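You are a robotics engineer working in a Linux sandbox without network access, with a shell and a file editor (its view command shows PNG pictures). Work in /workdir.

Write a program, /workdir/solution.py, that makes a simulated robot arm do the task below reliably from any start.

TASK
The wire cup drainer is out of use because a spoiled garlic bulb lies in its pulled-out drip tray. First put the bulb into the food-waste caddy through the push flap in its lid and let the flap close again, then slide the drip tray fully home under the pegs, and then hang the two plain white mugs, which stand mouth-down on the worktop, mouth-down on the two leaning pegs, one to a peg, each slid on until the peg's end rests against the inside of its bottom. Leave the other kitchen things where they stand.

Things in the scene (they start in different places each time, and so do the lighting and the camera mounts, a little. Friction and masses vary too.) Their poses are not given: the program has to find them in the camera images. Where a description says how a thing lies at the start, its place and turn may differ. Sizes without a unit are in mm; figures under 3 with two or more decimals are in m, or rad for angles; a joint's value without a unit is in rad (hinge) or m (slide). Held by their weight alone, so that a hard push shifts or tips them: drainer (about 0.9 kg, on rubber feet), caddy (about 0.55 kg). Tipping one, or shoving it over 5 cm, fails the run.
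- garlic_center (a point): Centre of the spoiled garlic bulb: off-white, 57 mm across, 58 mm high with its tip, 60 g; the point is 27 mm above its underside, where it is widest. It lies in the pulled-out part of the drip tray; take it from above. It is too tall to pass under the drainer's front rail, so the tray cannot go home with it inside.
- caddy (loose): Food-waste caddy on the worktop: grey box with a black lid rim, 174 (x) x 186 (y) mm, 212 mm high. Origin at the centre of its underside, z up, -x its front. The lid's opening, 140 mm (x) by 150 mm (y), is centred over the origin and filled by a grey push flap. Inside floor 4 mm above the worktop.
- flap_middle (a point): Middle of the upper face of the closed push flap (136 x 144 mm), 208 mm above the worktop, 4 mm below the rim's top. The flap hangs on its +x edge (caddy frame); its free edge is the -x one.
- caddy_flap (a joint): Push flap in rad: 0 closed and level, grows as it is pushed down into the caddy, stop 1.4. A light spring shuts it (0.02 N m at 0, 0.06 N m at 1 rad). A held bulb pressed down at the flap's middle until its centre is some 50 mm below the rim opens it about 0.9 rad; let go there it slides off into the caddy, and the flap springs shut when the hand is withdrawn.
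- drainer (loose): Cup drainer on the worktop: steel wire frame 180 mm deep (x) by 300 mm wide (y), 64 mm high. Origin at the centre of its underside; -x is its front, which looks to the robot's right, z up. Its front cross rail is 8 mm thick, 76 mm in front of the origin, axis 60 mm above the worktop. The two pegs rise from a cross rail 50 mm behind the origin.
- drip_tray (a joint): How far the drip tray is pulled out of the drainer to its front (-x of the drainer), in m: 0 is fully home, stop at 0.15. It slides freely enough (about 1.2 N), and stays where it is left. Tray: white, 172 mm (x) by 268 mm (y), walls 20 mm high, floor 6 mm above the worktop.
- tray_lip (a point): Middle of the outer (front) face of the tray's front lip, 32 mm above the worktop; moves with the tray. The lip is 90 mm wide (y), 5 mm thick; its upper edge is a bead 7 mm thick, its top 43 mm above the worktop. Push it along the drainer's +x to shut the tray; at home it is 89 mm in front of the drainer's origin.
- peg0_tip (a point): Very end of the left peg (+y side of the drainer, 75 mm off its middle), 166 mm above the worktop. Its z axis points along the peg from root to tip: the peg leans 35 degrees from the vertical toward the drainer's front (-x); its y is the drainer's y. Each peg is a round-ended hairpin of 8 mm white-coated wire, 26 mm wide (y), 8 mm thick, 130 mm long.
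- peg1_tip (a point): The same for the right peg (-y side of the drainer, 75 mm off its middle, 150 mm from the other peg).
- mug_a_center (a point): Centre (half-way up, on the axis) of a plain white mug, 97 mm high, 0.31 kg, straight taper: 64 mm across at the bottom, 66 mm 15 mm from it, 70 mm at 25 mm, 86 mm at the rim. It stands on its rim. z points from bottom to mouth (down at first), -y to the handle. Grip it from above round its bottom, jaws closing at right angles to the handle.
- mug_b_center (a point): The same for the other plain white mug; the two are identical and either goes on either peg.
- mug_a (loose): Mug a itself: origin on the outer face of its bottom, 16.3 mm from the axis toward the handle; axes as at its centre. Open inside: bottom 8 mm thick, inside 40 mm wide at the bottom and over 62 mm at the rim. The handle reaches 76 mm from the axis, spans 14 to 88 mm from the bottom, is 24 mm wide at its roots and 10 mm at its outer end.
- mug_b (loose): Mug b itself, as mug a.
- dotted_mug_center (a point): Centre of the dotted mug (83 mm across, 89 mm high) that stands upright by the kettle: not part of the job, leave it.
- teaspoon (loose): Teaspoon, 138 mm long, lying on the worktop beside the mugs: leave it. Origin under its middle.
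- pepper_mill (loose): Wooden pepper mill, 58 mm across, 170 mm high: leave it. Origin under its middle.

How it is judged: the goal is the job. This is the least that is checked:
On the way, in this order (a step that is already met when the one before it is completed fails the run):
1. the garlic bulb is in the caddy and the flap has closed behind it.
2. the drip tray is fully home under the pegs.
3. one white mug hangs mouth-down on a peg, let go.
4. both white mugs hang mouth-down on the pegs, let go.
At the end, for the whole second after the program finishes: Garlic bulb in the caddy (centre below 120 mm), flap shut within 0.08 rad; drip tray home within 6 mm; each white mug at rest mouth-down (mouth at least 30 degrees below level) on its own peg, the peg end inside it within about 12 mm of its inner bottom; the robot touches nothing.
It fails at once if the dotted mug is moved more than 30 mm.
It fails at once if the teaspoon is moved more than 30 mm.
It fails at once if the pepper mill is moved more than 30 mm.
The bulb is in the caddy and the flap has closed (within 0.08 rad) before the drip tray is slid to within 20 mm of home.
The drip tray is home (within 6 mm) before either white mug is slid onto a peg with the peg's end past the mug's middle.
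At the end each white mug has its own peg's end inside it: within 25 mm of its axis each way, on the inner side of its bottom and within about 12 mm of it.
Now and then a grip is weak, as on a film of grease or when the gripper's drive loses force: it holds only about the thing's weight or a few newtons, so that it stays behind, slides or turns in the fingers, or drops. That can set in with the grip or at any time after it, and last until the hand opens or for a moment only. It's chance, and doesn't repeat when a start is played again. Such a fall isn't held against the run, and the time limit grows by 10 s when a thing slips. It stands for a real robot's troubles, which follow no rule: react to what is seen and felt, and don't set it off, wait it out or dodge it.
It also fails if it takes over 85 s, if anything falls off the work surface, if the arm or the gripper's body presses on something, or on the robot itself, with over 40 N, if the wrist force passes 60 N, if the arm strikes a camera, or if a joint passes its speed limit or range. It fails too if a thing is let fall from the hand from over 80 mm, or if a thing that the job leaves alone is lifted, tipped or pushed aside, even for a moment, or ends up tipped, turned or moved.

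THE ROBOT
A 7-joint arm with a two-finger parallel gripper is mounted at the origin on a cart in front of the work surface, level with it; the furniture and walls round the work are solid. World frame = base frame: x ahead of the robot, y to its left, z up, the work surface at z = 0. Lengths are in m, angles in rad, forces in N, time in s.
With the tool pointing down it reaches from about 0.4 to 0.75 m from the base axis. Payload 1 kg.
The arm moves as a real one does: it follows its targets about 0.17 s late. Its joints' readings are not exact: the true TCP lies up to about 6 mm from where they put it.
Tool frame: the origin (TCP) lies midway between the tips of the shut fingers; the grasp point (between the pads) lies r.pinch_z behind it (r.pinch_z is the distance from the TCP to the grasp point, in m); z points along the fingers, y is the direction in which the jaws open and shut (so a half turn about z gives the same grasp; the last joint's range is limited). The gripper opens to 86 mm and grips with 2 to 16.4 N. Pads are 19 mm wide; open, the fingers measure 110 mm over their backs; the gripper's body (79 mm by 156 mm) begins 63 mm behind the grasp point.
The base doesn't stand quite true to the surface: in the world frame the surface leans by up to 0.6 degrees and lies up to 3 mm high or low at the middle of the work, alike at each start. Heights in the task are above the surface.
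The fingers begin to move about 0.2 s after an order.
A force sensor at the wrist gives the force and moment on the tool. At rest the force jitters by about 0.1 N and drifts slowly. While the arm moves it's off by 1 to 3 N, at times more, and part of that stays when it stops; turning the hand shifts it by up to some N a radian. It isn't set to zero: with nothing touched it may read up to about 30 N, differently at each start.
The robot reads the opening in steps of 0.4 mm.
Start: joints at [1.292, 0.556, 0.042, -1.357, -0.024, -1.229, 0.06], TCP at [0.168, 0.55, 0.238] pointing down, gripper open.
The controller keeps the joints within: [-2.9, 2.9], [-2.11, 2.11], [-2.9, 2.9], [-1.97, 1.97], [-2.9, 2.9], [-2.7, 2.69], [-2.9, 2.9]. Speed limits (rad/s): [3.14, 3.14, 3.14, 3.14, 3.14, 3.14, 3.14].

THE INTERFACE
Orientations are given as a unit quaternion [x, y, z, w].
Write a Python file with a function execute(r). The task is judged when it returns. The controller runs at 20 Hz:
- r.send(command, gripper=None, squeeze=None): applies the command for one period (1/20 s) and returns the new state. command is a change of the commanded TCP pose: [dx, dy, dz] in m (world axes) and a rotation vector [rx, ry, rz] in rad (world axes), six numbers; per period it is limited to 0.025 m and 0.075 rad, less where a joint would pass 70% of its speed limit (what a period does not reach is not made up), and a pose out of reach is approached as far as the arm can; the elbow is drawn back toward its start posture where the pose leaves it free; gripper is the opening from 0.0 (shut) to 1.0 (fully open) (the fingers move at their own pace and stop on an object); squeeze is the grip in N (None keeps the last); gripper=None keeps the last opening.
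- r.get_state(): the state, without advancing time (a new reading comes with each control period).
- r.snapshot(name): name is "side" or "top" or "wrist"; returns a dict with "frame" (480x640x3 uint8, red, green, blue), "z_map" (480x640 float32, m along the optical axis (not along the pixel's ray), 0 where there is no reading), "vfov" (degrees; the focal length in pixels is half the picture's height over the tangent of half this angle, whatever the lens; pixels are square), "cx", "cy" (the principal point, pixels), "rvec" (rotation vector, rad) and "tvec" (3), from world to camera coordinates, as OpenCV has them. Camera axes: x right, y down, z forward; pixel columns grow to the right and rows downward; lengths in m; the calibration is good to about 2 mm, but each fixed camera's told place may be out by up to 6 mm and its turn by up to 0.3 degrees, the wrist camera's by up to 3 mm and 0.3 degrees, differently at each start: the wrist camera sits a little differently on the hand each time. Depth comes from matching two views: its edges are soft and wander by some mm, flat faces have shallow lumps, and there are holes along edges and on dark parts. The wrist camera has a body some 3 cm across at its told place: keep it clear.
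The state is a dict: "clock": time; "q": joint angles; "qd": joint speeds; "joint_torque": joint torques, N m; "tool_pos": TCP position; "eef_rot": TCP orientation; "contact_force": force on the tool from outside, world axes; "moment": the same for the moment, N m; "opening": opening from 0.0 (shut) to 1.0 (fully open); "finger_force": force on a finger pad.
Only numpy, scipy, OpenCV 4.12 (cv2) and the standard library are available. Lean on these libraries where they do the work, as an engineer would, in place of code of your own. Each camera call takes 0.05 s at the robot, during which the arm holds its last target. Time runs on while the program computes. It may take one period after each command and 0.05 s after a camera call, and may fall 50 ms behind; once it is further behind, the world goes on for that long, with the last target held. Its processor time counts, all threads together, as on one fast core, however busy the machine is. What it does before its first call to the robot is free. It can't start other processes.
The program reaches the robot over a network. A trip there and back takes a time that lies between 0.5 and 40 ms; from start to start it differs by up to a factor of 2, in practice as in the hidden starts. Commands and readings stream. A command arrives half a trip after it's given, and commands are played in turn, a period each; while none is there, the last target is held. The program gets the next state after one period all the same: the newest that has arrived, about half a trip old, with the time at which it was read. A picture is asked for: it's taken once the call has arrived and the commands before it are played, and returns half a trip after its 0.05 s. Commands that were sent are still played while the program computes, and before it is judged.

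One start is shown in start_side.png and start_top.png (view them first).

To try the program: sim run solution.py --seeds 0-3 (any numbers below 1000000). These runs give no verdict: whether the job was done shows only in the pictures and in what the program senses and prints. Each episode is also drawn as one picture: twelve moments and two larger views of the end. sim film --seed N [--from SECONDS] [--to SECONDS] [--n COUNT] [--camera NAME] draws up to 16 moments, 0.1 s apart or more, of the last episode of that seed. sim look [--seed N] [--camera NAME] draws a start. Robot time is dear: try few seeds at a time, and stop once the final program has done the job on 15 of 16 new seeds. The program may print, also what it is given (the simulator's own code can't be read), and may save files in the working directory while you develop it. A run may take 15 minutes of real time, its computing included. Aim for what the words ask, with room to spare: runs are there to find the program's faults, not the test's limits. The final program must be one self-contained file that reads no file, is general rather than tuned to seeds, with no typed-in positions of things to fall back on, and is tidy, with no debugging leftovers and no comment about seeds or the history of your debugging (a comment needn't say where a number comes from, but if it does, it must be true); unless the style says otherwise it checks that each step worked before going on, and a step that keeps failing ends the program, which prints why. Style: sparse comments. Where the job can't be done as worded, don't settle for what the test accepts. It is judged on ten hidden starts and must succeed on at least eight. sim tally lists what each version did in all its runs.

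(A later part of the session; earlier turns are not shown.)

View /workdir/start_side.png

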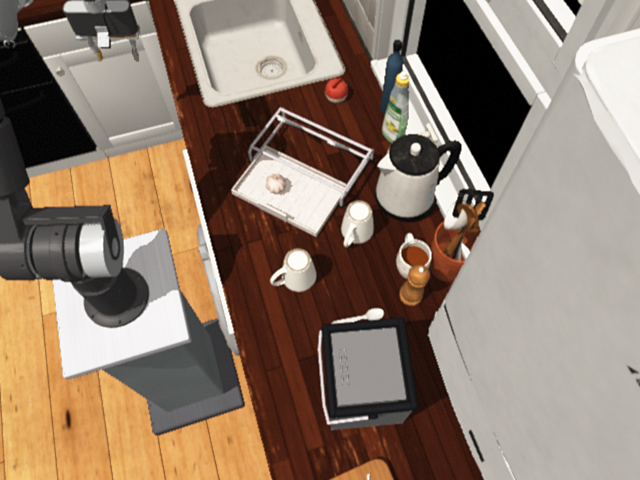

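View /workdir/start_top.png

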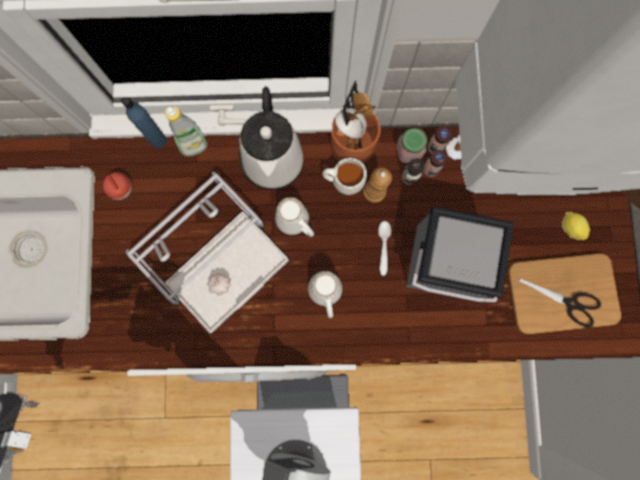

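View /workdir/pics/film_13_3.png

```bash
cd /workdir; python3 lg.py data/r_9926036495.pkl 29.4 32.1;  python3 lg.py data/r_9923820979.pkl 37.1 41.5 | awk 'NR%2'; python3 sh.py data/r_9923820979.pkl
```

View /workdir/a.png

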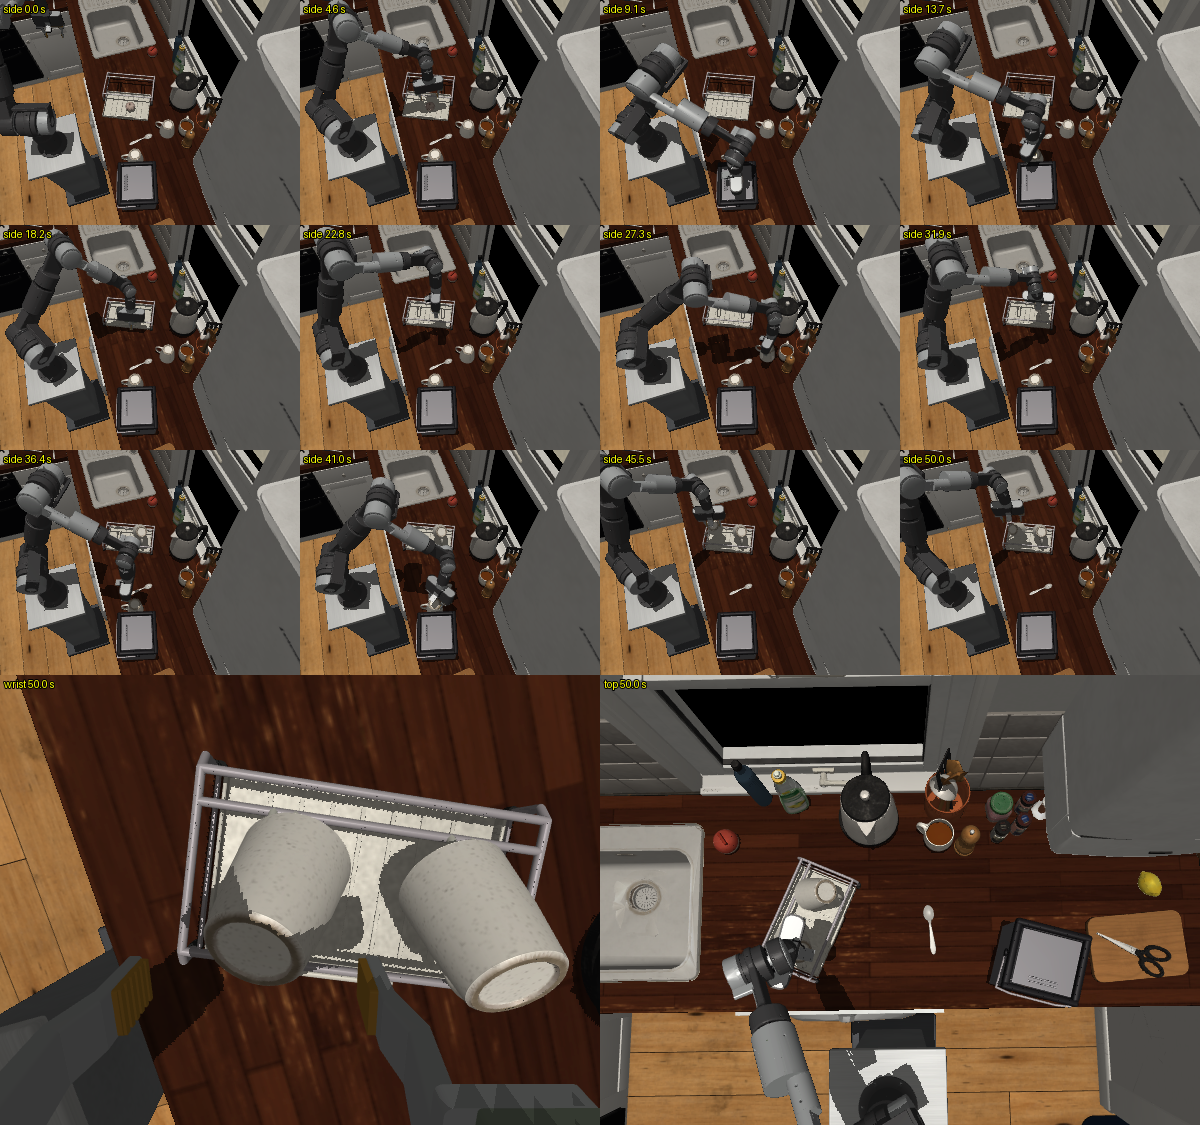

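```text
29.44 [ 0.4365 -0.1481  0.099 ] [0. 0. 0.] 0.0 66.8 16.0 0.01
29.62 [ 0.4374 -0.1484  0.0999] [ 0.2 -0.1 -0.5] 0.0 66.8 16.0 0.00
29.67 [ 0.4374 -0.1485  0.1   ] [ 0.  -0.1 -0.4] 0.0 66.8 16.0 0.00
29.72 [ 0.4375 -0.1484  0.1001] [-0.   0.2 -0.4] 0.0 66.8 16.0 0.01
29.77 [ 0.4375 -0.1482  0.1005] [-0.1  0.  -0.7] 0.0 66.8 16.0 0.05
29.82 [ 0.4374 -0.148   0.1016] [ 0.2  0.2 -1.4] 0.0 66.8 15.9 0.10
29.87 [ 0.437 -0.148  0.104] [-0.3 -0.4 -1.8] 0.0 66.8 15.9 0.19
29.92 [ 0.4366 -0.1481  0.1082] [-0.6 -0.8 -2.8] 0.0 66.8 15.9 0.28
29.97 [ 0.4364 -0.1482  0.1146] [-0.8 -0.9 -1.4] 0.0 66.8 15.9 0.39
30.02 [ 0.4366 -0.1482  0.1233] [-0.1 -1.  -1.7] 0.0 66.8 15.9 0.50
30.07 [ 0.437  -0.1482  0.1339] [ 1.2 -0.4 -2.1] 0.0 66.8 15.9 0.58
30.12 [ 0.4376 -0.148   0.1459] [-0.2 -0.8 -0.6] 0.0 66.8 16.0 0.63
30.17 [ 0.4386 -0.1475  0.1584] [-0.9  0.3  0.1] 0.0 66.8 16.0 0.63
30.22 [ 0.4401 -0.1464  0.1707] [-0.7  0.8 -0.6] 0.0 66.8 16.0 0.61
30.27 [ 0.442  -0.1449  0.182 ] [-0.6 -1.2  0.3] 0.0 66.8 16.0 0.57
30.32 [ 0.4453 -0.1416  0.1918] [ 0.3 -2.2 -0.1] 0.0 66.8 16.0 0.50
30.37 [ 0.4505 -0.135   0.1995] [-0.9 -2.   0.3] 0.0 66.8 16.0 0.44
30.42 [ 0.4572 -0.1259  0.2056] [ 0.3 -0.9 -0.5] 0.0 66.8 16.0 0.38
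30.47 [ 0.4651 -0.1157  0.2105] [-0.1 -1.4 -0.7] 0.0 66.8 16.0 0.37
30.52 [ 0.4732 -0.1051  0.2151] [ 0.7  0.2 -0.4] 0.0 66.8 15.9 0.38
30.57 [ 0.4813 -0.0942  0.2208] [-0.3 -0.5 -0.8] 0.0 66.8 16.0 0.43
30.62 [ 0.4907 -0.0834  0.2257] [-0.7 -0.1  0.2] 0.0 66.8 16.0 0.46
30.67 [ 0.5    -0.0721  0.229 ] [-0.1 -0.4  0.4] 0.0 66.8 16.0 0.46
30.72 [ 0.5085 -0.0604  0.2319] [-1.3 -0.3  0.2] 0.0 66.8 15.9 0.48
30.77 [ 0.5172 -0.0486  0.2349] [ 0.7 -1.  -0.9] 0.0 66.8 16.0 0.52
30.82 [ 0.5262 -0.0372  0.2379] [-0.1 -1.3  0.7] 0.0 66.8 16.0 0.55
30.87 [ 0.5353 -0.0259  0.2409] [ 0.  -0.2  0.2] 0.0 66.8 16.0 0.58
30.92 [ 0.5444 -0.0143  0.2439] [-0.  -1.3 -0.2] 0.0 66.8 16.0 0.61
30.97 [ 0.5534 -0.0025  0.2468] [-0.7 -1.1  1.1] 0.0 66.8 16.0 0.63
31.02 [0.5624 0.0093 0.2496] [ 0.5 -1.1 -0.2] 0.0 66.8 16.0 0.64
31.07 [0.5714 0.0214 0.2522] [ 0.9  0.  -1.6] 0.0 66.8 16.0 0.63
31.12 [0.5801 0.0338 0.2546] [ 1.2 -0.6 -0.3] 0.0 66.8 16.0 0.58
31.17 [0.5883 0.046  0.2565] [ 0.7  0.  -0.4] 0.0 66.8 16.0 0.49
31.22 [0.5962 0.0582 0.2581] [ 1.6 -0.6 -0.4] 0.0 66.8 16.0 0.40
31.27 [0.6024 0.0708 0.2592] [ 2.1 -0.6 -0.7] 0.0 66.8 16.0 0.43
31.32 [0.6075 0.0851 0.2596] [ 0.5 -2.3  0.6] 0.0 66.8 16.0 0.60
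31.37 [0.6131 0.0998 0.26  ] [0.1 0.  5.6] 0.0 65.7 16.2 0.68
31.42 [0.6179 0.1128 0.2599] [-0.5 -0.9  1.2] 0.0 65.3 16.0 0.69
31.47 [0.622  0.1238 0.26  ] [-0.1  0.4 -1.2] 0.0 65.3 16.0 0.62
31.52 [0.6268 0.1328 0.2609] [ 0.7  1.  -0.8] 0.0 65.3 16.0 0.53
31.57 [0.6312 0.1398 0.2623] [ 0.5 -0.5 -0.5] 0.0 65.3 16.0 0.44
31.62 [0.6342 0.145  0.2632] [ 1.  -0.4  0.1] 0.0 65.3 16.0 0.34
31.67 [0.6358 0.1491 0.2635] [ 1.2 -0.2  0.2] 0.0 65.3 16.0 0.25
31.72 [0.6366 0.1525 0.2632] [0.6 0.5 0.2] 0.0 65.3 16.0 0.18
31.77 [0.637  0.1551 0.2623] [ 0.8 -0.1 -0.7] 0.0 65.3 16.0 0.13
31.82 [0.6371 0.1568 0.2612] [ 1.  -0.  -0.4] 0.0 65.3 16.0 0.09
31.87 [0.6373 0.1577 0.2603] [ 0.4  0.4 -0.8] 0.0 65.3 16.0 0.06
31.92 [0.6376 0.1583 0.2598] [ 0.5  0.2 -0.5] 0.0 65.3 16.0 0.05
31.97 [0.6377 0.1589 0.2594] [ 0.1  0.1 -0.6] 0.0 65.3 16.0 0.04
37.12 [ 0.3934 -0.2163  0.2178] [0. 0. 0.] 1.0 85.9 0.0 0.07
37.42 [ 0.3934 -0.2163  0.2194] [-0.4 -0.1  0.5] 1.0 85.9 0.0 0.02
37.52 [ 0.3934 -0.2164  0.2195] [-0.2 -0.1  0.7] 1.0 85.9 0.0 0.08
37.62 [ 0.394  -0.2171  0.219 ] [-0.3 -0.6 -0.1] 1.0 85.9 0.0 0.33
37.72 [ 0.3936 -0.2171  0.2186] [-1.  -0.6  0.8] 1.0 85.9 0.0 0.56
37.82 [ 0.3948 -0.2183  0.2171] [-0.2 -0.3  0.7] 1.0 85.9 0.0 0.69
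37.92 [ 0.3971 -0.2196  0.215 ] [ 0.4  0.4 -0.5] 1.0 85.9 0.0 0.76
38.02 [ 0.3993 -0.2214  0.2127] [ 0.3 -0.5  0.8] 1.0 85.9 0.0 0.79
38.12 [ 0.4015 -0.2231  0.2104] [-0.3  0.5 -1. ] 1.0 85.9 0.0 0.81
38.22 [ 0.4038 -0.2248  0.2081] [-0.1 -0.3  0.3] 1.0 85.9 0.0 0.83
38.32 [ 0.4062 -0.2266  0.2057] [-0.7  0.5  0.5] 1.0 85.9 0.0 0.82
38.42 [ 0.4091 -0.2285  0.2009] [-0.7  0.9  0.6] 1.0 85.9 0.0 0.66
38.52 [ 0.4128 -0.2304  0.1888] [-0.2  0.3  2.8] 1.0 85.9 0.0 0.39
38.62 [ 0.4153 -0.2313  0.1661] [-0.3 -0.7  1.5] 1.0 85.9 0.0 0.48
38.72 [ 0.4138 -0.2313  0.1432] [ 0.   0.3 -0.9] 1.0 85.9 0.0 0.35
38.82 [ 0.4135 -0.2314  0.1312] [-0.9  0.3 -0.5] 1.0 85.9 0.0 0.17
38.92 [ 0.4138 -0.2315  0.1264] [-1.1 -0.2 -0.2] 1.0 85.9 0.0 0.06
39.02 [ 0.4138 -0.2315  0.1243] [-0.3 -0.   0.3] 1.0 85.9 0.0 0.02
39.19 [ 0.4135 -0.2312  0.123 ] [-0.4  0.   0.6] 1.0 85.9 0.0 0.03
39.29 [ 0.4131 -0.2317  0.1226] [-0.2  0.2  0.4] 1.0 85.9 0.0 0.02
39.39 [ 0.4137 -0.2313  0.1201] [-0.5  0.2  0.7] 1.0 85.9 0.0 0.09
39.49 [ 0.4146 -0.2305  0.1141] [-0.3  0.5  0.1] 1.0 85.9 0.0 0.15
39.59 [ 0.4151 -0.2292  0.1052] [-0.2  0.1  0. ] 1.0 85.9 0.0 0.20
39.69 [ 0.4151 -0.2288  0.0959] [-1.1  0.2  0.2] 1.0 85.9 0.0 0.19
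39.79 [ 0.4148 -0.2286  0.0883] [-1.2 -0.3 -0.5] 1.0 85.9 0.0 0.13
39.89 [ 0.4149 -0.2286  0.0842] [-0.9  0.3  0.1] 1.0 85.9 0.0 0.06
39.99 [ 0.4152 -0.2288  0.083 ] [-0.6 -0.1  0.4] 1.0 85.9 0.0 0.02
40.09 [ 0.4153 -0.2288  0.0827] [-0.5 -0.1  0.3] 0.0 85.9 0.0 0.01
40.19 [ 0.4153 -0.2288  0.0826] [-0.8 -0.   0.3] 0.0 85.9 0.0 0.01
40.29 [ 0.4152 -0.2287  0.0824] [-0.5  0.   0.3] 0.0 84.8 0.0 0.01
40.39 [ 0.415  -0.2287  0.0823] [-0.5 -0.   0.2] 0.0 70.4 0.0 0.01
40.49 [ 0.4149 -0.2285  0.0822] [-0.5 -0.   0.6] 0.0 66.1 16.2 0.01
40.59 [ 0.4148 -0.2285  0.0822] [-0.4 -0.   1. ] 0.0 66.1 16.3 0.01
40.69 [ 0.4148 -0.2285  0.0823] [-0.4 -0.   0.8] 0.0 66.1 16.3 0.01
40.79 [ 0.4148 -0.2285  0.0823] [-0.1 -0.   0.4] 0.0 66.1 16.2 0.02
40.89 [ 0.4116 -0.227   0.0827] [-0.9  0.3 -3.1] 0.0 66.1 16.0 0.19
40.99 [ 0.4113 -0.227   0.0894] [-0.4 -0.  -2.2] 0.0 66.1 16.0 0.14
41.09 [ 0.4147 -0.2288  0.0971] [-0.6  0.2 -2. ] 0.0 66.1 16.1 0.09
41.19 [ 0.4144 -0.2284  0.1001] [-0.4  0.  -2.5] 0.0 66.1 16.0 0.04
41.29 [ 0.4147 -0.2284  0.1011] [ 0.  -0.2 -2.5] 0.0 66.1 16.0 0.01
41.47 [ 0.4149 -0.2286  0.1018] [-0.2 -0.1 -2.7] 0.0 66.1 16.0 0.00
```

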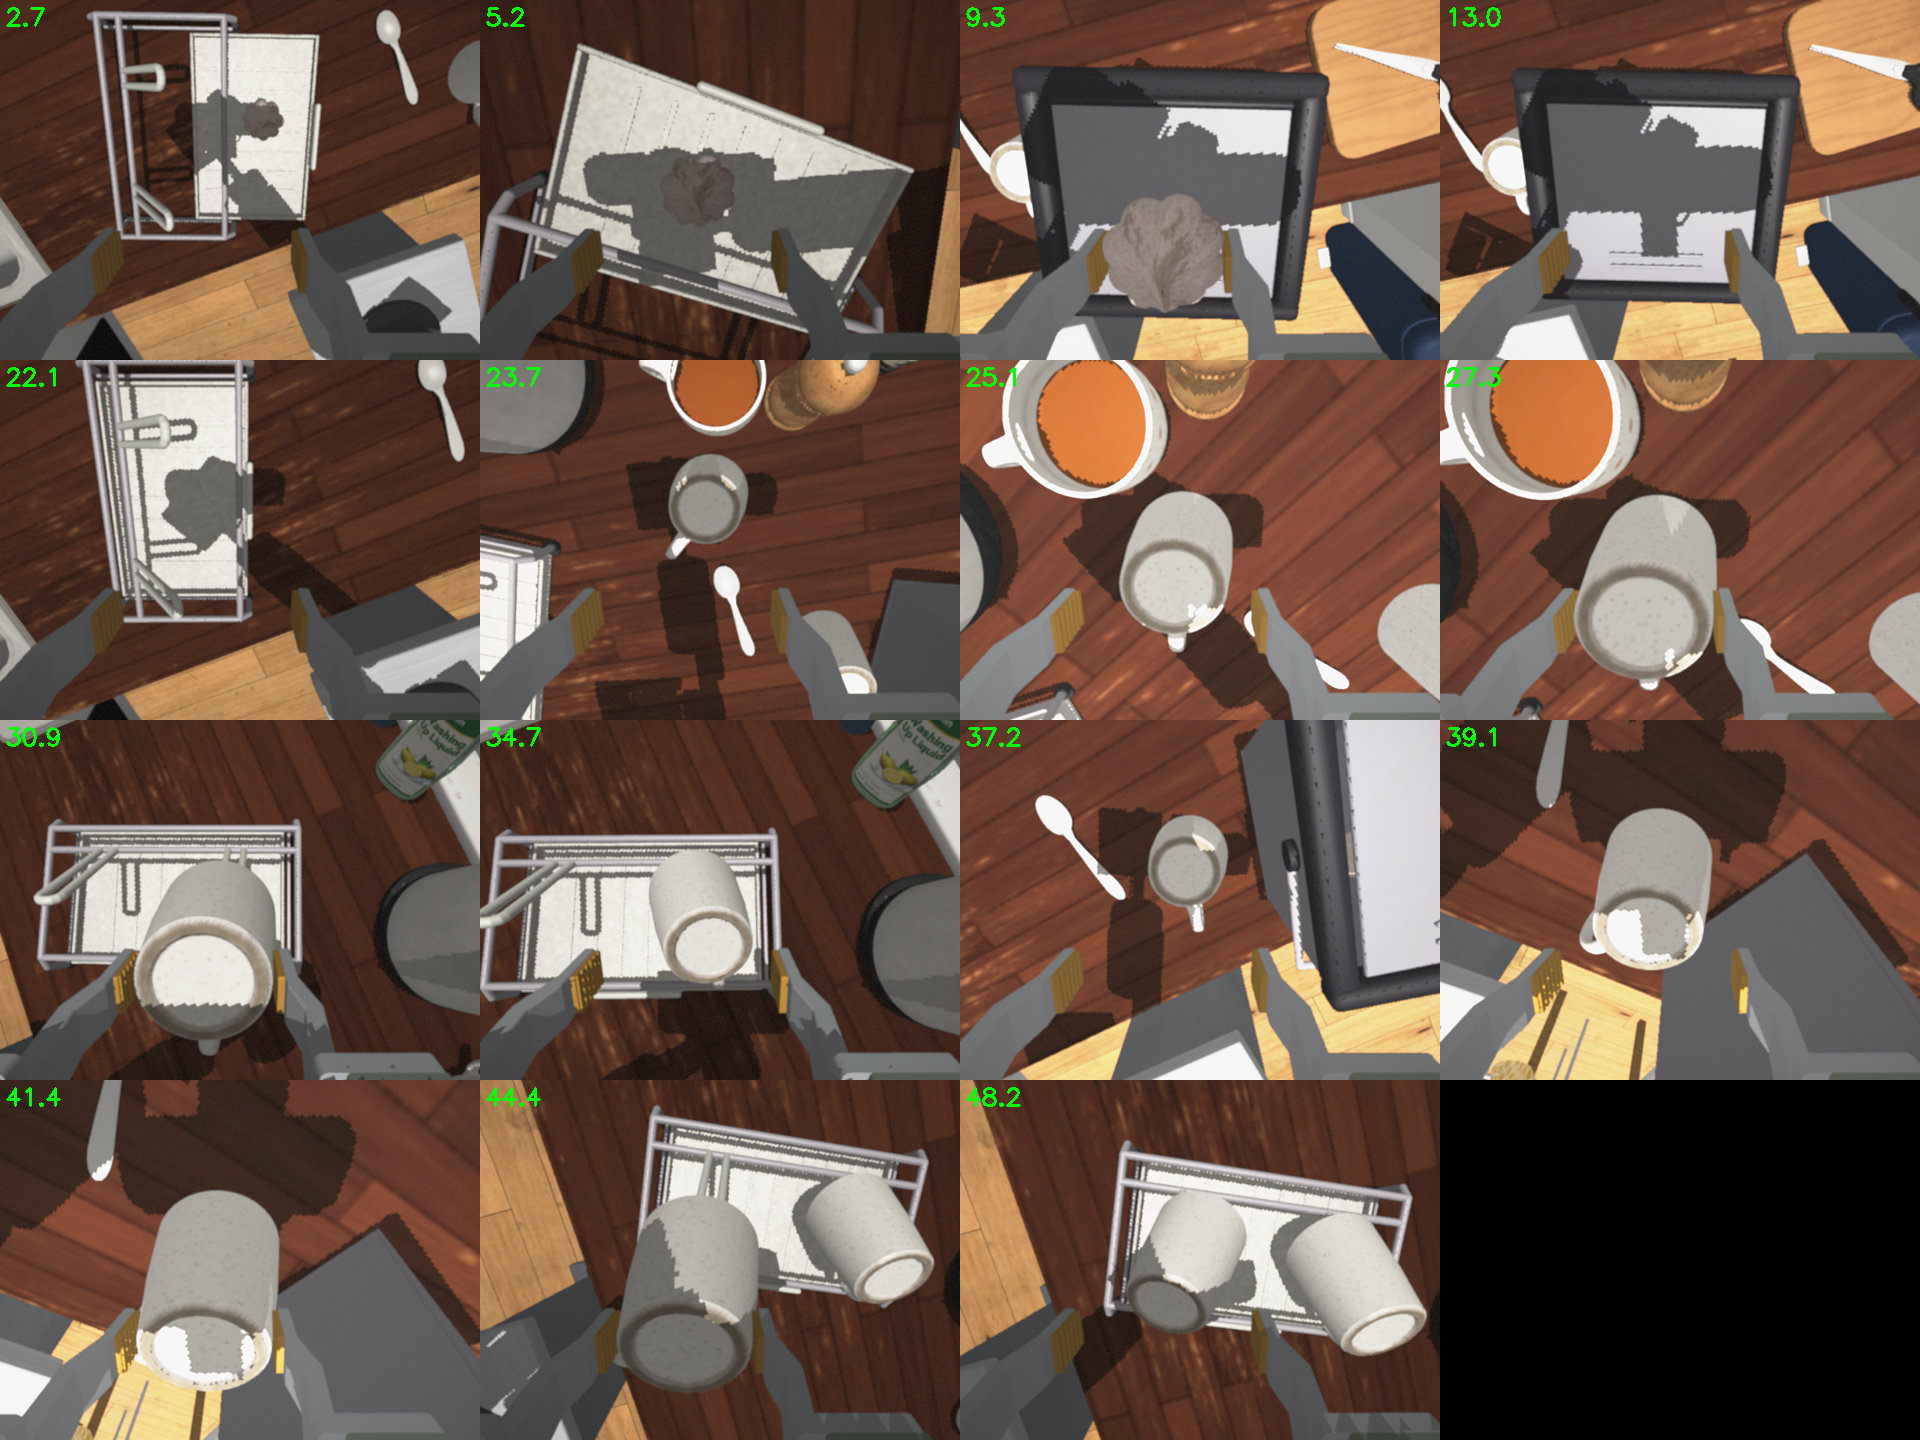

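```bash
cd /workdir; cp solution.py v1.py; python3 - <<'E'
s=open('solution.py').read()
def rep(a,b,n=1):
    global s
    assert s.count(a)>=1,a
    s=s.replace(a,b)
def between(a,b,new):
    global s
    i=s.index(a);j=s.index(b,i) if b else len(s)
    s=s[:i]+new+s[j:]
rep('''class Failure(Exception):
    pass
''','''class Setback(Exception):
    """A step did not work."""
''')
s=s.replace("Failure","Setback")
rep('''def forward(q):''','''def sampled(path, count):
    path = np.array(path)
    lengths = np.r_[0, np.cumsum(np.linalg.norm(np.diff(path, axis=0) * [1, 1, 1, 0.1, 0.2, 0.2], axis=1) + 1e-9)]
    return np.array([np.interp(np.linspace(0, lengths[-1], count + 1)[1:], lengths, column) for column in path.T]).T


def in_tool(mug, position, rotation):
    return Mug((mug.bottom - position) @ rotation, mug.axis @ rotation, mug.handle @ rotation)


def holding_pose(held, mug):
    """The hand pose that puts a mug, given in the tool frame, where `mug` is."""
    inside, outside = (np.c_[m.handle, np.cross(m.axis, m.handle), m.axis] for m in (held, mug))
    rotation = outside @ inside.T
    return make_pose(mug.bottom - rotation @ held.bottom, rotation)


def body_distance(points, bottom, axis):
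    """Signed distance of points from a mug's body, taken as solid."""
    along, off = about_axis(points, bottom, axis)
    wall = off - np.interp(-along, [0, 0.015, 0.025, MUG_HEIGHT], [0.032, 0.033, 0.035, 0.043])
    end = np.maximum(along, -along - MUG_HEIGHT)
    return np.hypot(np.maximum(wall, 0), np.maximum(end, 0)) + np.minimum(np.maximum(wall, end), 0)


def mug_distance(points, mug):
    ear = np.linalg.norm(points - (mug.bottom + 0.05 * (mug.handle - mug.axis)), axis=1) - 0.03
    return np.minimum(body_distance(points, mug.bottom, mug.axis), ear)


def forward(q):''')
between("def clearance(","# ---------------------------------------------------------------- vision",'''def clearance(pose, obstacles, held=None):
    local = (obstacles - pose[:3]) @ attitude(pose)
    local = local[(abs(local[:, 0]) < 0.13) & (abs(local[:, 1]) < 0.12) & (local[:, 2] < 0.13)]
    if not len(local):
        return 0.04
    excess = abs(local[:, None] - HAND_BOXES[:, 0]) - HAND_BOXES[:, 1]
    gap = (np.linalg.norm(np.maximum(excess, 0), axis=2) + np.minimum(excess.max(2), 0)).min()
    return min(gap, mug_distance(local, held).min()) if held else gap


def choose(options, obstacles, what, held=None):
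    """The best of the options (dislike, poses, ...), given joint limits and obstacles."""
    options = sorted(options, key=lambda option: option[0])
    size = max(1, 48 // len(options[0][1])) if options else 1
    best, best_cost = None, 40.0
    for first in range(0, len(options), size):
        batch = [option for option in options[first:first + size] if option[0] < best_cost]
        if not batch:
            break
        margins = joint_margins(np.concatenate([option[1] for option in batch]))
        for option, margin in zip(batch, margins.reshape(len(batch), -1).min(1)):
            cost = option[0] + 40 * max(0, 0.09 - margin) + 40 * (margin < 0.005)
            if cost < best_cost:
                gaps = np.array([clearance(pose, obstacles, held) for pose in option[1]])
                squeezes = 100 * np.maximum(0.028 - gaps, 0) + 1000 * np.maximum(0.012 - gaps, 0)
                cost += squeezes.max() + squeezes.mean()
            if cost < best_cost:
                best, best_cost = option, cost
    if best is None:
        raise Setback(f"no free and reachable way to {what}")
    return best


''')
rep('''        self.plane = self.fit_worktop()''','''        self.pale = self.saturation < 85
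        self.plane = self.fit_worktop()''')
rep("(top.saturation < 80) & (top.value > 70)","top.pale & (top.value > 70)")
rep('''def upright(mug):''','''def fit_body(points, starts):
    """The mug whose body best explains the points, from starts (middle, axis); None if none does."""
    points = thinned(points, 300)
    best, best_share = None, 0.55
    for start in starts if len(points) > 80 else ():
        def pose(x):
            return x[:3] + MUG_HEIGHT / 2 * unit(x[3:]), unit(x[3:])

        x = np.r_[start]
        for scale in (0.008, 0.002):
            x = least_squares(lambda v: np.r_[body_distance(points, *pose(v)), 0.1 * (v[3:] @ v[3:] - 1)], x,
                              loss="cauchy", f_scale=scale, x_scale=[1, 1, 1, 20, 20, 20], max_nfev=8).x
        share = np.mean(np.exp(-(body_distance(points, *pose(x)) / 0.003) ** 2))
        if share > best_share:
            best, best_share = pose(x), share
    return best


def find_mug(points, eye):
    """A mug in any pose in the thickest cluster of the points."""
    if len(points) < 200:
        return None
    few = thinned(points, 800)
    middle = few[cKDTree(few).query_ball_point(few, 0.045, return_length=True).argmax()]
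    for _ in range(2):
        cluster = points[np.linalg.norm(points - middle, axis=1) < 0.075]
        middle = cluster.mean(0)
    middle = middle + 0.03 * unit(middle - eye)
    axes = [UP] + [heading(a) for a in np.arange(8) * np.pi / 4] + [unit(heading(a) + UP) for a in np.arange(4) * np.pi / 2]
    body = fit_body(cluster, [(middle, axis) for axis in axes])
    if body is None:
        return None
    mug = Mug(*body, find_handle(points, *body, heading(bearing(body[1]) + np.pi / 2)))
    return (mug.axis[2] > 0.7 and fit_mug(points, mug, 0.012)) or mug


def standing(mug):
    return mug.axis[2] > 0.99 and abs(mug.bottom[2] - MUG_HEIGHT) < 0.008


def upright(mug):''')
rep('''    """Points on everything tall, filled down to the worktop."""''','''    """Points on everything tall, filled down to the worktop, and on flat pale things."""''')
rep('''    return np.concatenate(columns)''','''    flat = top.xyz[top.band(-0.005, 0.035) & top.pale & (top.value > 120) & (top.xyz[..., 0] > 0.3)]
    flat = np.unique(np.round(flat[:, :2] / cell), axis=0) * cell
    return np.concatenate([*columns, np.c_[flat, np.full(len(flat), 0.01)]])''')
rep("stop=None, settle=True):","touch=None, stop=None, settle=True):")
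rep('''False if `stop` or a knock ended the move."""''','''False if a knock, `touch` or `stop` ended the move."""''')
rep('''> 16 or (stop and stop()):
                self.halt()
                return False
''','''> 16 or (touch and touch()):
                self.halt()
                return False
            if stop and stop():
                return False
''')
rep('''    def feel(self''','''    def go(self, *poses, **style):
        if not self.move(*poses, **style):
            raise Setback("the hand ran into something")

    def feel(self''')
rep('''    def step(self, pose):''','''    def holds(self, least):
        return self.opening == 0 and self.width > least

    def step(self, pose):''')
between("class Job:",None,'''class Job:
    def __init__(self, robot):
        self.robot = robot
        self.arm = Arm(robot)
        self.first_views = {name: View(robot.snapshot(name), None) for name in ("top", "side")}
        top = self.first_views["top"]
        self.arm.plane = top.plane
        self.drainer, self.caddy = spot_drainer(top), spot_caddy(top)
        self.mugs = [Mug(bottom, UP, -heading(bearing(bottom))) for bottom in spot_mugs(top)]
        if len(self.mugs) < 2:
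            raise Setback("the two white mugs are not in sight")
        self.hung = {}
        self.held = None
        self.pull = None
        self.registered = False
        self.fixed = self.bystanders(clutter(top))

    def bystanders(self, points):
        """The points that belong to none of the things of the job."""
        def beneath(height, radius):
            return cKDTree(points[points[:, 2] > height, :2]).query(points[:, :2])[0] < radius

        x, y, _ = to_local(self.drainer, points).T
        own = (abs(x + 0.06) < 0.18) & (abs(y) < 0.17) & ~beneath(0.18, 0.02)
        own |= (abs(to_local(self.caddy, points)[:, :2]) < CADDY_HALF + 0.025).all(1) & ~beneath(0.25, 0.002)
        for mug in self.mugs:
            for centre, radius, height in ((mug.bottom, 0.055, 0.115), (mug.bottom + 0.04 * mug.handle, 0.065, 0.1)):
                own |= (np.linalg.norm((points - centre)[:, :2], axis=1) < radius) & (points[:, 2] < height)
        return points[~own]

    def say(self, text):
        print(f"{self.arm.state['clock']:5.1f} s  {text}")

    def persist(self, step, tries):
        """Repeat a step until it reports that its part of the job is done."""
        reason = "no progress"
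        for _ in range(tries):
            try:
                if step():
                    return
            except Setback as setback:
                reason = str(setback)
                self.say(f"setback: {reason}")
        raise Setback(f"{step.__name__} keeps failing: {reason}")

    def obstacles(self, around, radius=0.34, skip=None, caddy=True):
        wires = np.linspace(WIRES[:, 0], WIRES[:, 1], 16).reshape(-1, 3)
        parts = [self.fixed, to_world(self.drainer, wires)] + [caddy_outline(self.caddy)] * caddy
        parts += [mug_outline(mug) for mug in [*self.mugs, *self.hung.values()] if mug is not skip]
        points = np.concatenate(parts)
        return points[np.linalg.norm(points[:, :2] - around[:2], axis=1) < radius]

    def route(self, start, goal, skip=None):
        """Corners of a free way between two poses."""
        options = []
        for inward, rise in product((0, 0.04, 0.08, -0.04), (0, 0.04, 0.08)):
            corners = [start + share * (goal - start) for share in (0.1, 0.9)]
            corners = [shifted(pose, rise * UP - inward * heading(bearing(pose))) for pose in corners] + [goal]
            options.append((15 * abs(inward) + 10 * rise, sampled([start, *corners], 16), corners))
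        radius = 0.25 + np.linalg.norm(goal[:2] - start[:2]) / 2
        return choose(options, self.obstacles((start + goal) / 2, radius, skip), "travel", self.held)[2]

    def travel(self, goal, floor=0.2, **style):
        """Go to the goal, staying above the height `floor` on the way."""
        start, end = (at_height(pose, max(pose[2], floor)) for pose in (self.arm.target, goal))
        self.arm.go(start, *self.route(start, end), goal, **style)

    def view(self, spot, height, yaw):
        """Look down on a spot with the hand open."""
        options = []
        for swivel, back, rise in product((0, 0.3, -0.3, 0.6, -0.6),
                                          (0, 0.03, -0.03, 0.06, -0.06, 0.12, -0.12, 0.2), (0, 0.05)):
            place = np.r_[spot[:2] - back * unit(spot[:2]), height + rise]
            options.append((abs(swivel) + 20 * abs(back) + 10 * rise, [down_pose(place, yaw + swivel)]))
        if self.arm.opening < 1 and self.arm.target[2] < 0.2:
            self.arm.grip(1.0)
        self.arm.opening = 1.0
        self.travel(choose(options, self.obstacles(spot, 0.45), "get a view")[1][0])
        return self.arm.look()

    def view_drainer(self, ahead, height, reach):
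        """Look down on the drainer and measure its pose and the tray's pull anew."""
        for rise in (0, 0.05):
            spot = to_world(self.drainer, [-ahead - rise, 0.015, 0])
            view = self.view(spot, height + rise, self.drainer[3] - np.pi / 2)
            view.level()
            self.arm.plane = view.plane
            frame = fit_drainer(view, self.drainer, reach + rise / 2)
            pull = None if frame is None else tray_pull(view, frame)
            if pull is not None:
                self.drainer, self.pull = frame, pull
                return view
        raise Setback("cannot make out the drainer and its tray")

    def strays(self):
        """Places where a fixed camera sees something pale that was not there at the start."""
        spots = []
        for name, before in self.first_views.items():
            now = View(self.robot.snapshot(name), before.plane)
            risen = (now.height - before.height > 0.018) | ~before.valid
            for blob in now.blobs(now.band(0.028, 0.18) & now.pale & risen & (now.xyz[..., 0] > 0.25), 3, 9):
                spot = np.median(now.xyz[blob], axis=0).astype(float)
                if all(np.linalg.norm((spot - other)[:2]) > 0.06
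                       for other in spots + [mug.bottom for mug in self.hung.values()]):
                    spots.append(spot)
        return spots[:3]

    def search(self, spot, find):
        """Look for a lost thing round the spot, then wherever the fixed cameras suggest."""
        def places():
            yield spot
            yield from self.strays()
            yield to_world(self.drainer, [-0.05, 0, 0])
            yield from self.strays()

        for place in places():
            found = find(self.view(place, 0.28, bearing(place)))
            if found is not None:
                return found
        return None

    # ------------------------------------------------------------ bulb

    def loose_bulb(self, view):
        known = self.obstacles(view.eye, 0.6)
        known = cKDTree(known[known[:, 2] > 0.03, :2])
        return find_bulb(view, lambda centre: known.query(centre[:2])[0] > 0.015)

    def pick_bulb(self, bulb):
        arm = self.arm
        options = []
        for swivel, (lean, toward) in product(np.radians(np.arange(-160, 200, 20)),
                                              [(0, 0), *product((0.15, 0.3, 0.5), np.arange(4) * np.pi / 2)]):
            grasp = down_pose(bulb, self.drainer[3] + swivel, lean * heading(bearing(bulb) + toward))
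            grasp = backed(grasp, -self.robot.pinch_z)
            dislike = 0.3 * abs(grasp[3] - arm.target[3]) + 0.4 * abs(np.sin(swivel)) + 5 * lean
            if abs(attitude(grasp)[2, 1]) < 0.2:
                options.append((dislike, [backed(grasp, 0.1), grasp]))
        above, grasp = choose(options, self.obstacles(bulb), "take the bulb")[1]
        self.travel(above)
        seen = find_bulb(arm.look(), lambda centre: np.linalg.norm(centre - bulb) < 0.04)
        if seen is not None:
            above, grasp = shifted(above, seen - bulb), shifted(grasp, seen - bulb)
        if not arm.move(backed(grasp, 0.06), grasp, speed=0.16, touch=arm.feel(-UP, 7)):
            arm.go(above)
            raise Setback("the fingers did not get round the bulb")
        arm.grip(0.0)
        return above

    def caddy_poses(self):
        """Hand poses over the flap and pressed into it, with the jaws along the hinge."""
        options = []
        centre = to_world(self.caddy, [0, 0, CADDY_RIM - 0.05])
        for flip, swivel, lean in product((0, np.pi), (0, 0.2, -0.2, 0.4, -0.4), (0, -0.08, 0.08, -0.16)):
            pressed = down_pose(centre, self.caddy[3] + flip + swivel, lean * heading(self.caddy[3]))
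            pressed = backed(pressed, -self.robot.pinch_z)
            options.append((0.5 * flip + 2 * abs(swivel) + 12 * abs(lean), [shifted(pressed, 0.115 * UP), pressed]))
        return choose(options, self.obstacles(self.caddy, caddy=False), "reach into the caddy")[1]

    def press_flap(self, over, pressed, opening):
        """From over the caddy, press the flap down, set the jaws and come out; True if it then shuts."""
        arm = self.arm
        caddy = fit_caddy(arm.look(), self.caddy)
        over, pressed = (shifted(pose, (caddy - self.caddy)[:3]) for pose in (over, pressed))
        self.caddy = caddy
        arm.move(shifted(pressed, 0.09 * UP), pressed, speed=0.13, touch=arm.feel(-UP, 7))
        if arm.position[2] > pressed[2] + 0.015:
            arm.go(over, speed=0.16)
            raise Setback("the flap does not give way")
        arm.grip(opening)
        arm.wait(0.3)
        arm.go(shifted(over, 0.02 * UP), speed=0.16)
        return self.flap_shut()

    def flap_shut(self):
        for _ in range(3):
            if lid_is_flat(self.arm.look(), self.caddy):
                return True
            self.arm.wait(0.3)
        return False

    def clear_flap(self):
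        """Poke through whatever keeps the flap from shutting."""
        for _ in range(2):
            over, pressed = self.caddy_poses()
            self.travel(shifted(over, 0.02 * UP), over[2])
            if self.flap_shut():
                return
            self.arm.grip(0.0)
            if self.press_flap(over, pressed, 0.0):
                return
        raise Setback("the flap does not shut")

    def bin_bulb(self):
        arm = self.arm
        above = arm.target
        if not arm.holds(0.04):
            if self.bulb is None:
                self.bulb = self.search(arm.position, self.loose_bulb)
            if self.bulb is None:
                raise Setback("the bulb is nowhere in sight")
            bulb, self.bulb = self.bulb, None
            above = self.pick_bulb(bulb)
        over, pressed = self.caddy_poses()
        lifted = at_height(above, max(above[2], 0.15))
        share = np.clip(1 - 0.2 / np.linalg.norm(over[:2] - lifted[:2]), 0, 1)
        high = at_height(lifted + share * (over - lifted), over[2])
        if arm.move(above, lifted, *self.route(lifted, high), *self.route(high, over),
                    stop=lambda: not arm.holds(0.04)) and arm.holds(0.04):
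            shut = self.press_flap(over, pressed, 0.92)
        elif not arm.holds(0.04) and abs(to_local(self.caddy, arm.position)[:2]).max() < 0.16:
            shut = False
        else:
            raise Setback("the bulb did not come along")
        if not shut:
            self.clear_flap()
        for spot in self.strays():
            self.bulb = self.loose_bulb(self.view(spot, 0.28, bearing(spot)))
            if self.bulb is not None:
                raise Setback("the bulb fell beside the caddy")
        self.say("the bulb is in the caddy and the flap is shut")
        return True

    # ------------------------------------------------------------ tray

    def shut_tray(self):
        arm = self.arm
        inward = heading(self.drainer[3])
        options = []
        for flip, lean, side in product((0, np.pi), (0, 0.12, -0.12, 0.24, -0.3, -0.5), (0, -0.025, 0.025)):
            touch = LIP_HOME - 0.0095 - 0.018 * max(lean, 0)
            start, home = (down_pose(to_world(self.drainer, [x, side, 0.024]), self.drainer[3] + flip, lean * inward)
                           for x in (touch - self.pull - 0.016, touch))
            home[3] = start[3] + wrap(home[3] - start[3])
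            dislike = 0.3 * abs(start[3] - arm.target[3]) + 4 * abs(lean) + 20 * abs(side)
            options.append((dislike, [backed(start, 0.11), start, home]))
        obstacles = self.obstacles(self.drainer[:3] - 0.12 * inward)
        rail = (abs(to_local(self.drainer, obstacles)[:, 0] + 0.076) < 0.005) & (obstacles[:, 2] < 0.07)
        above, start, home = choose(options, obstacles[~rail], "push the tray")[1]
        arm.opening = 0.0
        self.travel(above, settle=False)
        arm.go(backed(start, 0.04))
        if (arm.move(start, speed=0.12, touch=arm.feel(-UP, 7))
                and arm.move(shifted(home, -0.009 * inward), speed=0.13, touch=arm.feel(inward, 7))):
            arm.move(shifted(home, 0.004 * inward), speed=0.014, ease=0.1, touch=arm.feel(inward, 2))
        away = shifted(arm.target, -0.02 * inward)
        arm.go(away, shifted(backed(away, 0.1), -0.02 * inward), settle=False)
        arm.opening = 1.0
        self.view_drainer(0.06, 0.27, 0.015)
        if self.pull > 0.003:
            raise Setback(f"the tray is still out by {self.pull * 1000:.0f} mm")
        self.say(f"the tray is home ({self.pull * 1000:.1f} mm)")
        return True

    # ------------------------------------------------------------ mugs

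    def tip(self, peg):
        return to_world(self.drainer, PEG_TIPS[peg])

    def is_seated(self, mug, peg):
        along, off = about_axis(self.tip(peg), mug.bottom, mug.axis)
        return abs(along + MUG_FLOOR) < 0.008 and off < 0.025 and mug.axis[2] > 0.6

    def mug_on(self, view, peg):
        axis = unit(UP - 0.45 * heading(self.drainer[3]))
        guess = Mug(self.tip(peg) + MUG_FLOOR * axis, axis, -heading(self.drainer[3]))
        return fit_mug(view.points(0.07, 0.22), guess, 0.03)

    def locate(self, guess):
        """Find the mug that was last known at `guess`, in whatever pose it now is."""
        def stray(view):
            points = thinned(view.xyz[view.band(0.026, 0.21) & view.solid & view.pale].astype(float), 12000)
            others = [mug for mug in [*self.mugs, *self.hung.values()] if mug is not guess]
            free = wire_distance(to_local(self.drainer, points)) > 0.012
            free &= cKDTree(np.r_[self.fixed, caddy_outline(self.caddy)]).query(points, distance_upper_bound=0.02)[0] > 1
            for mug in others:
                free &= mug_distance(points, mug) > 0.012
            return find_mug(points[free & (points[:, 0] > 0.25)], view.eye)

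        view = self.view(guess.bottom - 0.02 * heading(bearing(guess.bottom)), 0.22, bearing(guess.bottom))
        mug = fit_mug(view.points(0.02, 0.13), guess)
        if mug and standing(mug) and not self.registered:
            self.fixed += (mug.bottom - guess.bottom) * [1, 1, 0]
        self.registered = True
        if not (mug and standing(mug)):
            mug = self.search(guess.bottom, stray)
            if mug is None:
                raise Setback("a mug is nowhere in sight")
            mug = stray(self.view(mug.bottom - 0.04 * mug.axis, 0.25, bearing(mug.bottom))) or mug
        return upright(mug) if standing(mug) else mug

    def plan_hang(self, held, peg, leans=(25, 21, 17)):
        """Hand poses with the held mug over a peg and seated on it, and the way between them."""
        tip, front = self.tip(peg), -heading(self.drainer[3])
        options = []
        for lean, roll in product(np.radians(leans), (0, 0.4, -0.4, 0.8, -0.8)):
            axis = np.cos(lean) * UP + np.sin(lean) * front
            handle = turn(roll * axis) @ (np.cos(lean) * front - np.sin(lean) * UP)
            # The more upright the mug, the further back it goes to keep its rim off the peg.
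            aim = tip - 0.035 * (np.radians(27) - lean) * front
            seated = holding_pose(held, Mug(aim + MUG_FLOOR * axis, axis, handle))
            dislike = 8 * (np.radians(25) - lean) + abs(roll)
            options.append((dislike, [shifted(seated, 0.112 * axis), seated], axis))
        obstacles = self.obstacles(tip)
        _, (over, seated), axis = choose(options, obstacles[np.linalg.norm(obstacles - tip, axis=1) > 0.06], "hang a mug")
        return over, seated, axis

    def grasp_options(self, mug):
        """Grips round the mug's bottom: from over the bottom if it faces up, else across the body."""
        lying = mug.axis[2] < 0.7
        reference = unit(UP - mug.axis[2] * mug.axis) if lying else -mug.handle
        swivels = (0, 0.2, -0.2) if lying else (0, 0.25, -0.25, 0.5, -0.5, 0.75, -0.75, 0.95, -0.95)
        pitches = (0.4, 0.7, 0.95, 1.2, 1.45, 1.7) if lying else (0, 0.17, -0.17, 0.3, -0.3, 0.5, -0.5)
        options = []
        for flip, swivel, pitch in product((0, np.pi), swivels, pitches):
            x = turn(swivel * mug.axis) @ reference
            rotation = np.c_[x, np.cross(x, mug.axis), -mug.axis] @ turn([0, -pitch, 0]) @ turn(flip * UP)
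            if lying:
                grasp = make_pose(mug.bottom - 0.011 * mug.axis + 0.007 * rotation[:, 2], rotation)
                dislike, approach = 3 * abs(pitch - 0.95), -rotation[:, 2]
            else:
                grasp = make_pose(mug.bottom - (MUG_GRIP_DEPTH - 0.005 * abs(pitch)) * mug.axis, rotation)
                dislike, approach = 4 * abs(pitch), mug.axis
            if rotation[2, 2] < -0.65:
                options.append((dislike + 0.4 * flip + 1.5 * abs(swivel), [shifted(grasp, 0.06 * approach), grasp]))
        return options

    def pick_mug(self, mug, peg):
        """Grip a mug; if it stands on the worktop, in such a way that it can be hung on the peg."""
        arm = self.arm
        options, obstacles = self.grasp_options(mug), self.obstacles(mug.bottom, skip=mug)
        if not standing(mug):
            obstacles = obstacles[body_distance(obstacles, mug.bottom, mug.axis) > 0]
        while True:
            best = choose(options, obstacles, "grip a mug")
            above, grasp = best[1]
            held = in_tool(mug, grasp[:3], attitude(grasp))
            try:
                if standing(mug):
                    self.plan_hang(held, peg)
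                break
            except Setback:
                options = [option for option in options if option is not best]
        approach = unit(above[:3] - grasp[:3])
        self.travel(above)
        seen = fit_mug(arm.look().points(0.02, mug.bottom[2] + 0.025), mug, 0.015) if mug.axis[2] > 0.7 else None
        if seen:
            grasp = shifted(grasp, seen.bottom - mug.bottom)
        if not arm.move(shifted(grasp, 0.032 * approach), grasp, speed=0.1, touch=arm.feel(-approach, 6)):
            arm.go(above)
            raise Setback("the fingers did not get round the mug")
        arm.grip(0.0)
        if not arm.holds(0.058):
            raise Setback("the grip missed the mug")
        self.mugs = [other for other in self.mugs if other is not mug]
        self.held = held

    def measure_held(self, view):
        """Update the pose of the mug in the hand; returns how far it has turned."""
        arm, old = self.arm, self.held
        if not arm.holds(0.058):
            raise Setback("the mug slipped out")
        points = (view.points(0.015, 1.0) - arm.position) @ arm.rotation
        points = points[(abs(points[:, 1]) < arm.width / 2 - 0.002) & (points[:, 2] > -0.05)]
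        seen = fit_mug(points, old)
        if seen is None:
            axes = [turn([0, pitch, 0]) @ old.axis for pitch in (0, 0.5, -0.5, 1, -1)]
            seen = fit_body(points[np.linalg.norm(points, axis=1) < 0.1], [(-0.03 * axis, axis) for axis in axes])
        if seen is None:
            raise Setback("cannot make out the mug in the hand")
        turned = swing(old.axis, seen[1])
        self.held = Mug(seen[0], seen[1], turn(turned) @ old.handle)
        return np.linalg.norm(turned)

    def release(self):
        """Open the hand, note where the mug was, and back off."""
        arm, held = self.arm, self.held
        self.held = None
        mug = Mug(arm.position + arm.rotation @ held.bottom, arm.rotation @ held.axis, arm.rotation @ held.handle)
        self.mugs.insert(0, upright(mug._replace(bottom=np.r_[mug.bottom[:2], MUG_HEIGHT])))
        arm.grip(1.0)
        arm.go(backed(arm.target, 0.07), speed=0.15)

    def free_spots(self, places):
        """Which of the places on the worktop leave room for a mug."""
        obstacles = self.obstacles(places.mean(0), 0.6)
        x, y, _ = to_local(self.drainer, places).T
        room = cKDTree(obstacles[:, :2]).query(places[:, :2])[0]
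        return (room > 0.06) & ((x < -0.145) | (abs(y) > 0.2)) & (places[:, 0] > 0.34)

    def lower(self, pose):
        """Lower the held mug onto the worktop at about the hand pose given."""
        arm = self.arm
        if arm.move(at_height(pose, arm.target[2]), at_height(pose, min(arm.target[2], pose[2] + 0.022)), speed=0.3):
            arm.move(shifted(pose, -0.006 * UP), speed=0.04, ease=0.1, touch=arm.feel(-UP, 2.5))
        self.release()

    def stand_up(self):
        """Put the held mug mouth-down on a free part of the worktop."""
        arm = self.arm
        rings = [r * heading(a) for r in (0.05, 0.1, 0.16, 0.23) for a in np.arange(10) * np.pi / 5]
        spots = np.r_[arm.position[:2], MUG_HEIGHT] + np.array([np.zeros(3)] + rings)
        spots = spots[self.free_spots(spots)]
        for _ in range(3):
            turned = self.measure_held(arm.look())
            if turned < 0.08 and len(spots) == 1:
                break
            options = []
            for spot, swivel in product(spots, np.arange(-4, 4) * np.pi / 4):
                pose = holding_pose(self.held, Mug(spot, UP, -heading(bearing(spot) + swivel)))
                dislike = (6 * np.linalg.norm(pose[:2] - arm.target[:2]) + 0.3 * abs(swivel)
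                           + (0.5 if len(spots) > 1 else 5) * abs(pose[3] - arm.target[3]))
                options.append((dislike, [shifted(pose, 0.04 * UP), pose], spot))
            _, (above, pose), spot = choose(options, self.obstacles(arm.position, 0.5), "put a mug down", self.held)
            self.travel(above, 0.2 if len(spots) > 1 else 0, speed=0.3, ease=0.45)
            spots = spot[None]
        self.lower(pose)

    def carry(self, grasp, over, peg):
        """Take the held mug low over the worktop to the front of the drainer, then up and over the peg."""
        arm = self.arm
        width = arm.width

        def slipping():
            return arm.width < width - 0.0009 or arm.state["finger_force"] < 0.5 * FULL_GRIP

        arm.move(shifted(grasp, 0.03 * UP), speed=0.1, stop=slipping)
        if slipping():
            self.lower(grasp)
            raise Setback("the mug slipped as it was lifted")
        self.measure_held(arm.look())
        options = []
        for ahead, share, bow, rise in product((0.17, 0.21), (1, 0, -0.6), (0, 0.06, -0.05), (0.04, 0.13)):
            start = shifted(grasp, rise * UP)
            foot = np.r_[to_world(self.drainer, [-ahead, share * PEG_TIPS[peg, 1], 0])[:2], start[2], over[3],
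                         (turn((over[3] - grasp[3]) * UP) @ np.r_[grasp[4:], 0])[:2]]
            middle = shifted((start + foot) / 2, -bow * heading(bearing(start + foot)))
            path = [start, middle, foot, at_height(foot, over[2] + 0.01)]
            dislike = 12 * (ahead - 0.17) + 0.3 * (1 - share) + 6 * abs(bow) + 1.5 * (rise > 0.1)
            options.append((dislike, sampled(path, 16), path))
        obstacles = self.obstacles((grasp + over) / 2, 0.45)
        _, way, path = choose(options, obstacles, "carry the mug", self.held)

        def retreat():
            return slipping() and to_local(self.drainer, arm.target[:3])[0] < -0.14

        if arm.move(*path, over, speed=0.3, ease=0.45, stop=retreat):
            return
        if arm.holds(0.058) and slipping():
            way = np.array([path[0], *way])
            way = way[self.free_spots(way[:, :3]) | (np.arange(len(way)) == 0)]
            self.lower(at_height(way[np.linalg.norm(way[:, :2] - arm.target[:2], axis=1).argmin()], grasp[2]))
        raise Setback("the mug slipped or was knocked on the way")

    def slide_on(self, peg):
        arm = self.arm
        leans = (25, 21, 17)
        for _ in range(3):
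            view = arm.look()
            frame = fit_drainer(view, self.drainer, 0.01)
            if frame is not None:
                self.drainer = frame
            if self.measure_held(view) > 0.17:
                leans = (15,)
            over, seated, axis = self.plan_hang(self.held, peg, leans)
            if np.linalg.norm((over - arm.target) * [1, 1, 1, 0.03, 0.1, 0.1]) > 0.02:
                arm.go(over, speed=0.12, spin=0.8)
                continue
            if arm.move(over, shifted(seated, 0.008 * axis), speed=0.11, touch=arm.feel(-axis, 7.5)):
                arm.move(shifted(seated, -0.004 * axis), speed=0.02, ease=0.1, touch=arm.feel(-axis, 2.5))
            if (arm.position - seated[:3]) @ axis < 0.03 or not arm.holds(0.058):
                self.release()
                return
            arm.go(over, speed=0.11)
        raise Setback("the mug does not go onto the peg")

    def hang_next(self):
        arm = self.arm
        if self.held and arm.holds(0.058):
            self.stand_up()
        elif self.held:
            self.release()
        mug = self.mugs[0] = self.locate(self.mugs[0])
        free = [peg for peg in (1, 0) if peg not in self.hung]
        if not any(self.is_seated(mug, peg) for peg in free):
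            self.pick_mug(mug, free[0])
            if not standing(mug):
                self.say("standing a fallen mug up")
                arm.go(shifted(arm.target, 0.115 * (mug.axis if mug.axis[2] > 0.7 else UP)), speed=0.12)
                self.stand_up()
                return
            self.carry(arm.target, self.plan_hang(self.held, free[0])[0], free[0])
            self.slide_on(free[0])
            mug = self.mug_on(arm.look(), free[0])
        for peg in free:
            if mug and self.is_seated(mug, peg):
                self.hung[peg] = mug
                del self.mugs[0]
                self.say(f"a mug hangs on peg {peg} {np.round(about_axis(self.tip(peg), mug.bottom, mug.axis), 4)} {np.degrees(np.arccos(mug.axis[2])):.0f}")
                return
        raise Setback("the mug is not seated on the peg")

    def hang_mugs(self):
        if self.mugs or self.held:
            self.hang_next()
        if self.mugs or self.held:
            return False
        view = self.view_drainer(0.06, 0.29, 0.01)
        for peg in (0, 1):
            mug = self.mug_on(view, peg)
            if mug and self.is_seated(mug, peg):
                self.say(f"final {peg} {np.round(about_axis(self.tip(peg), mug.bottom, mug.axis), 4)} {np.degrees(np.arccos(mug.axis[2])):.0f} {self.pull:.4f}")
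                self.hung[peg] = mug
            else:
                self.mugs.append(self.hung.pop(peg))
        return not self.mugs

    def run(self):
        self.bulb = self.loose_bulb(self.view_drainer(0.09, 0.33, 0.04))
        self.persist(self.bin_bulb, 4)
        self.persist(self.shut_tray, 3)
        self.mugs.sort(key=lambda mug: np.linalg.norm(mug.bottom - to_world(self.drainer, [-0.17, 0, 0])))
        self.persist(self.hang_mugs, 7)
        if self.pull > 0.005:
            self.persist(self.shut_tray, 2)
        self.say("done")


def execute(r):
    try:
        Job(r).run()
    except Setback as setback:
        print(f"Stopped: {setback}")
''')
rep("        self.pull = None\n","        self.bulb = None\n        self.pull = None\n")
between("def flap_sag","def fit_mug",'''def lid_is_flat(view, caddy):
    """Whether the flap is shut, with nothing lying on it."""
    points = view.points(0.0, CADDY_RIM + 0.05)
    heights = points[(abs(to_local(caddy, points)[:, :2]) < 0.05).all(1), 2] - (CADDY_RIM - 0.004)
    if len(heights) < 500:
        return False
    low, middle, high = np.percentile(heights, [8, 50, 95])
    return high - low < 0.007 and abs(middle) < 0.008


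''')
between("        self.plane = self.fit_worktop()","    def band(",'''        self.plane = np.zeros(3)
        if plane is None:
            self.level()
        else:
            self.lower(plane)

    def lower(self, plane):
        self.height -= self.xyz[..., 0] * plane[0] + self.xyz[..., 1] * plane[1] + plane[2]
        self.plane = self.plane + plane

    def level(self):
        """Take the heights from the worktop as this view shows it."""
        wood = self.solid & (abs(self.height) < 0.02) & (self.saturation > 110)
        points = thinned(self.xyz[wood], 4000).astype(float)
        design, keep = np.c_[points[:, :2], np.ones(len(points))], slice(None)
        for limit in (0.008, 0.005, 0.004):
            plane = np.linalg.lstsq(design[keep], points[keep, 2], rcond=None)[0]
            keep = abs(design @ plane - points[:, 2]) < limit
        self.lower(plane)

''')
open('solution.py','w').write(s)
E
sh go.sh 0
```

```text
seed 0: ran (56.2 s, 0.75 s of it while the program computed)
  peaks (forces smoothed over 0.04 s; joint_speed as a share of its limit): {'wrist_N': 7.98, 'joint_speed': 0.53}
  printed:
     14.7 s  the bulb is in the caddy and the flap is shut
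     26.9 s  the tray is home (0.5 mm)
     39.6 s  a mug hangs on peg 1 [-0.0094  0.0163] 39
     52.2 s  a mug hangs on peg 0 [-0.009   0.0156] 36
     54.7 s  final 0 [-0.0083  0.016 ] 37 0.0003
     54.7 s  final 1 [-0.0083  0.0175] 37 0.0003
     54.7 s  done
    data/r_288424898.pkl
seed 0 drawn, picture: /workdir/pics/film_14_0.png
1 run
```

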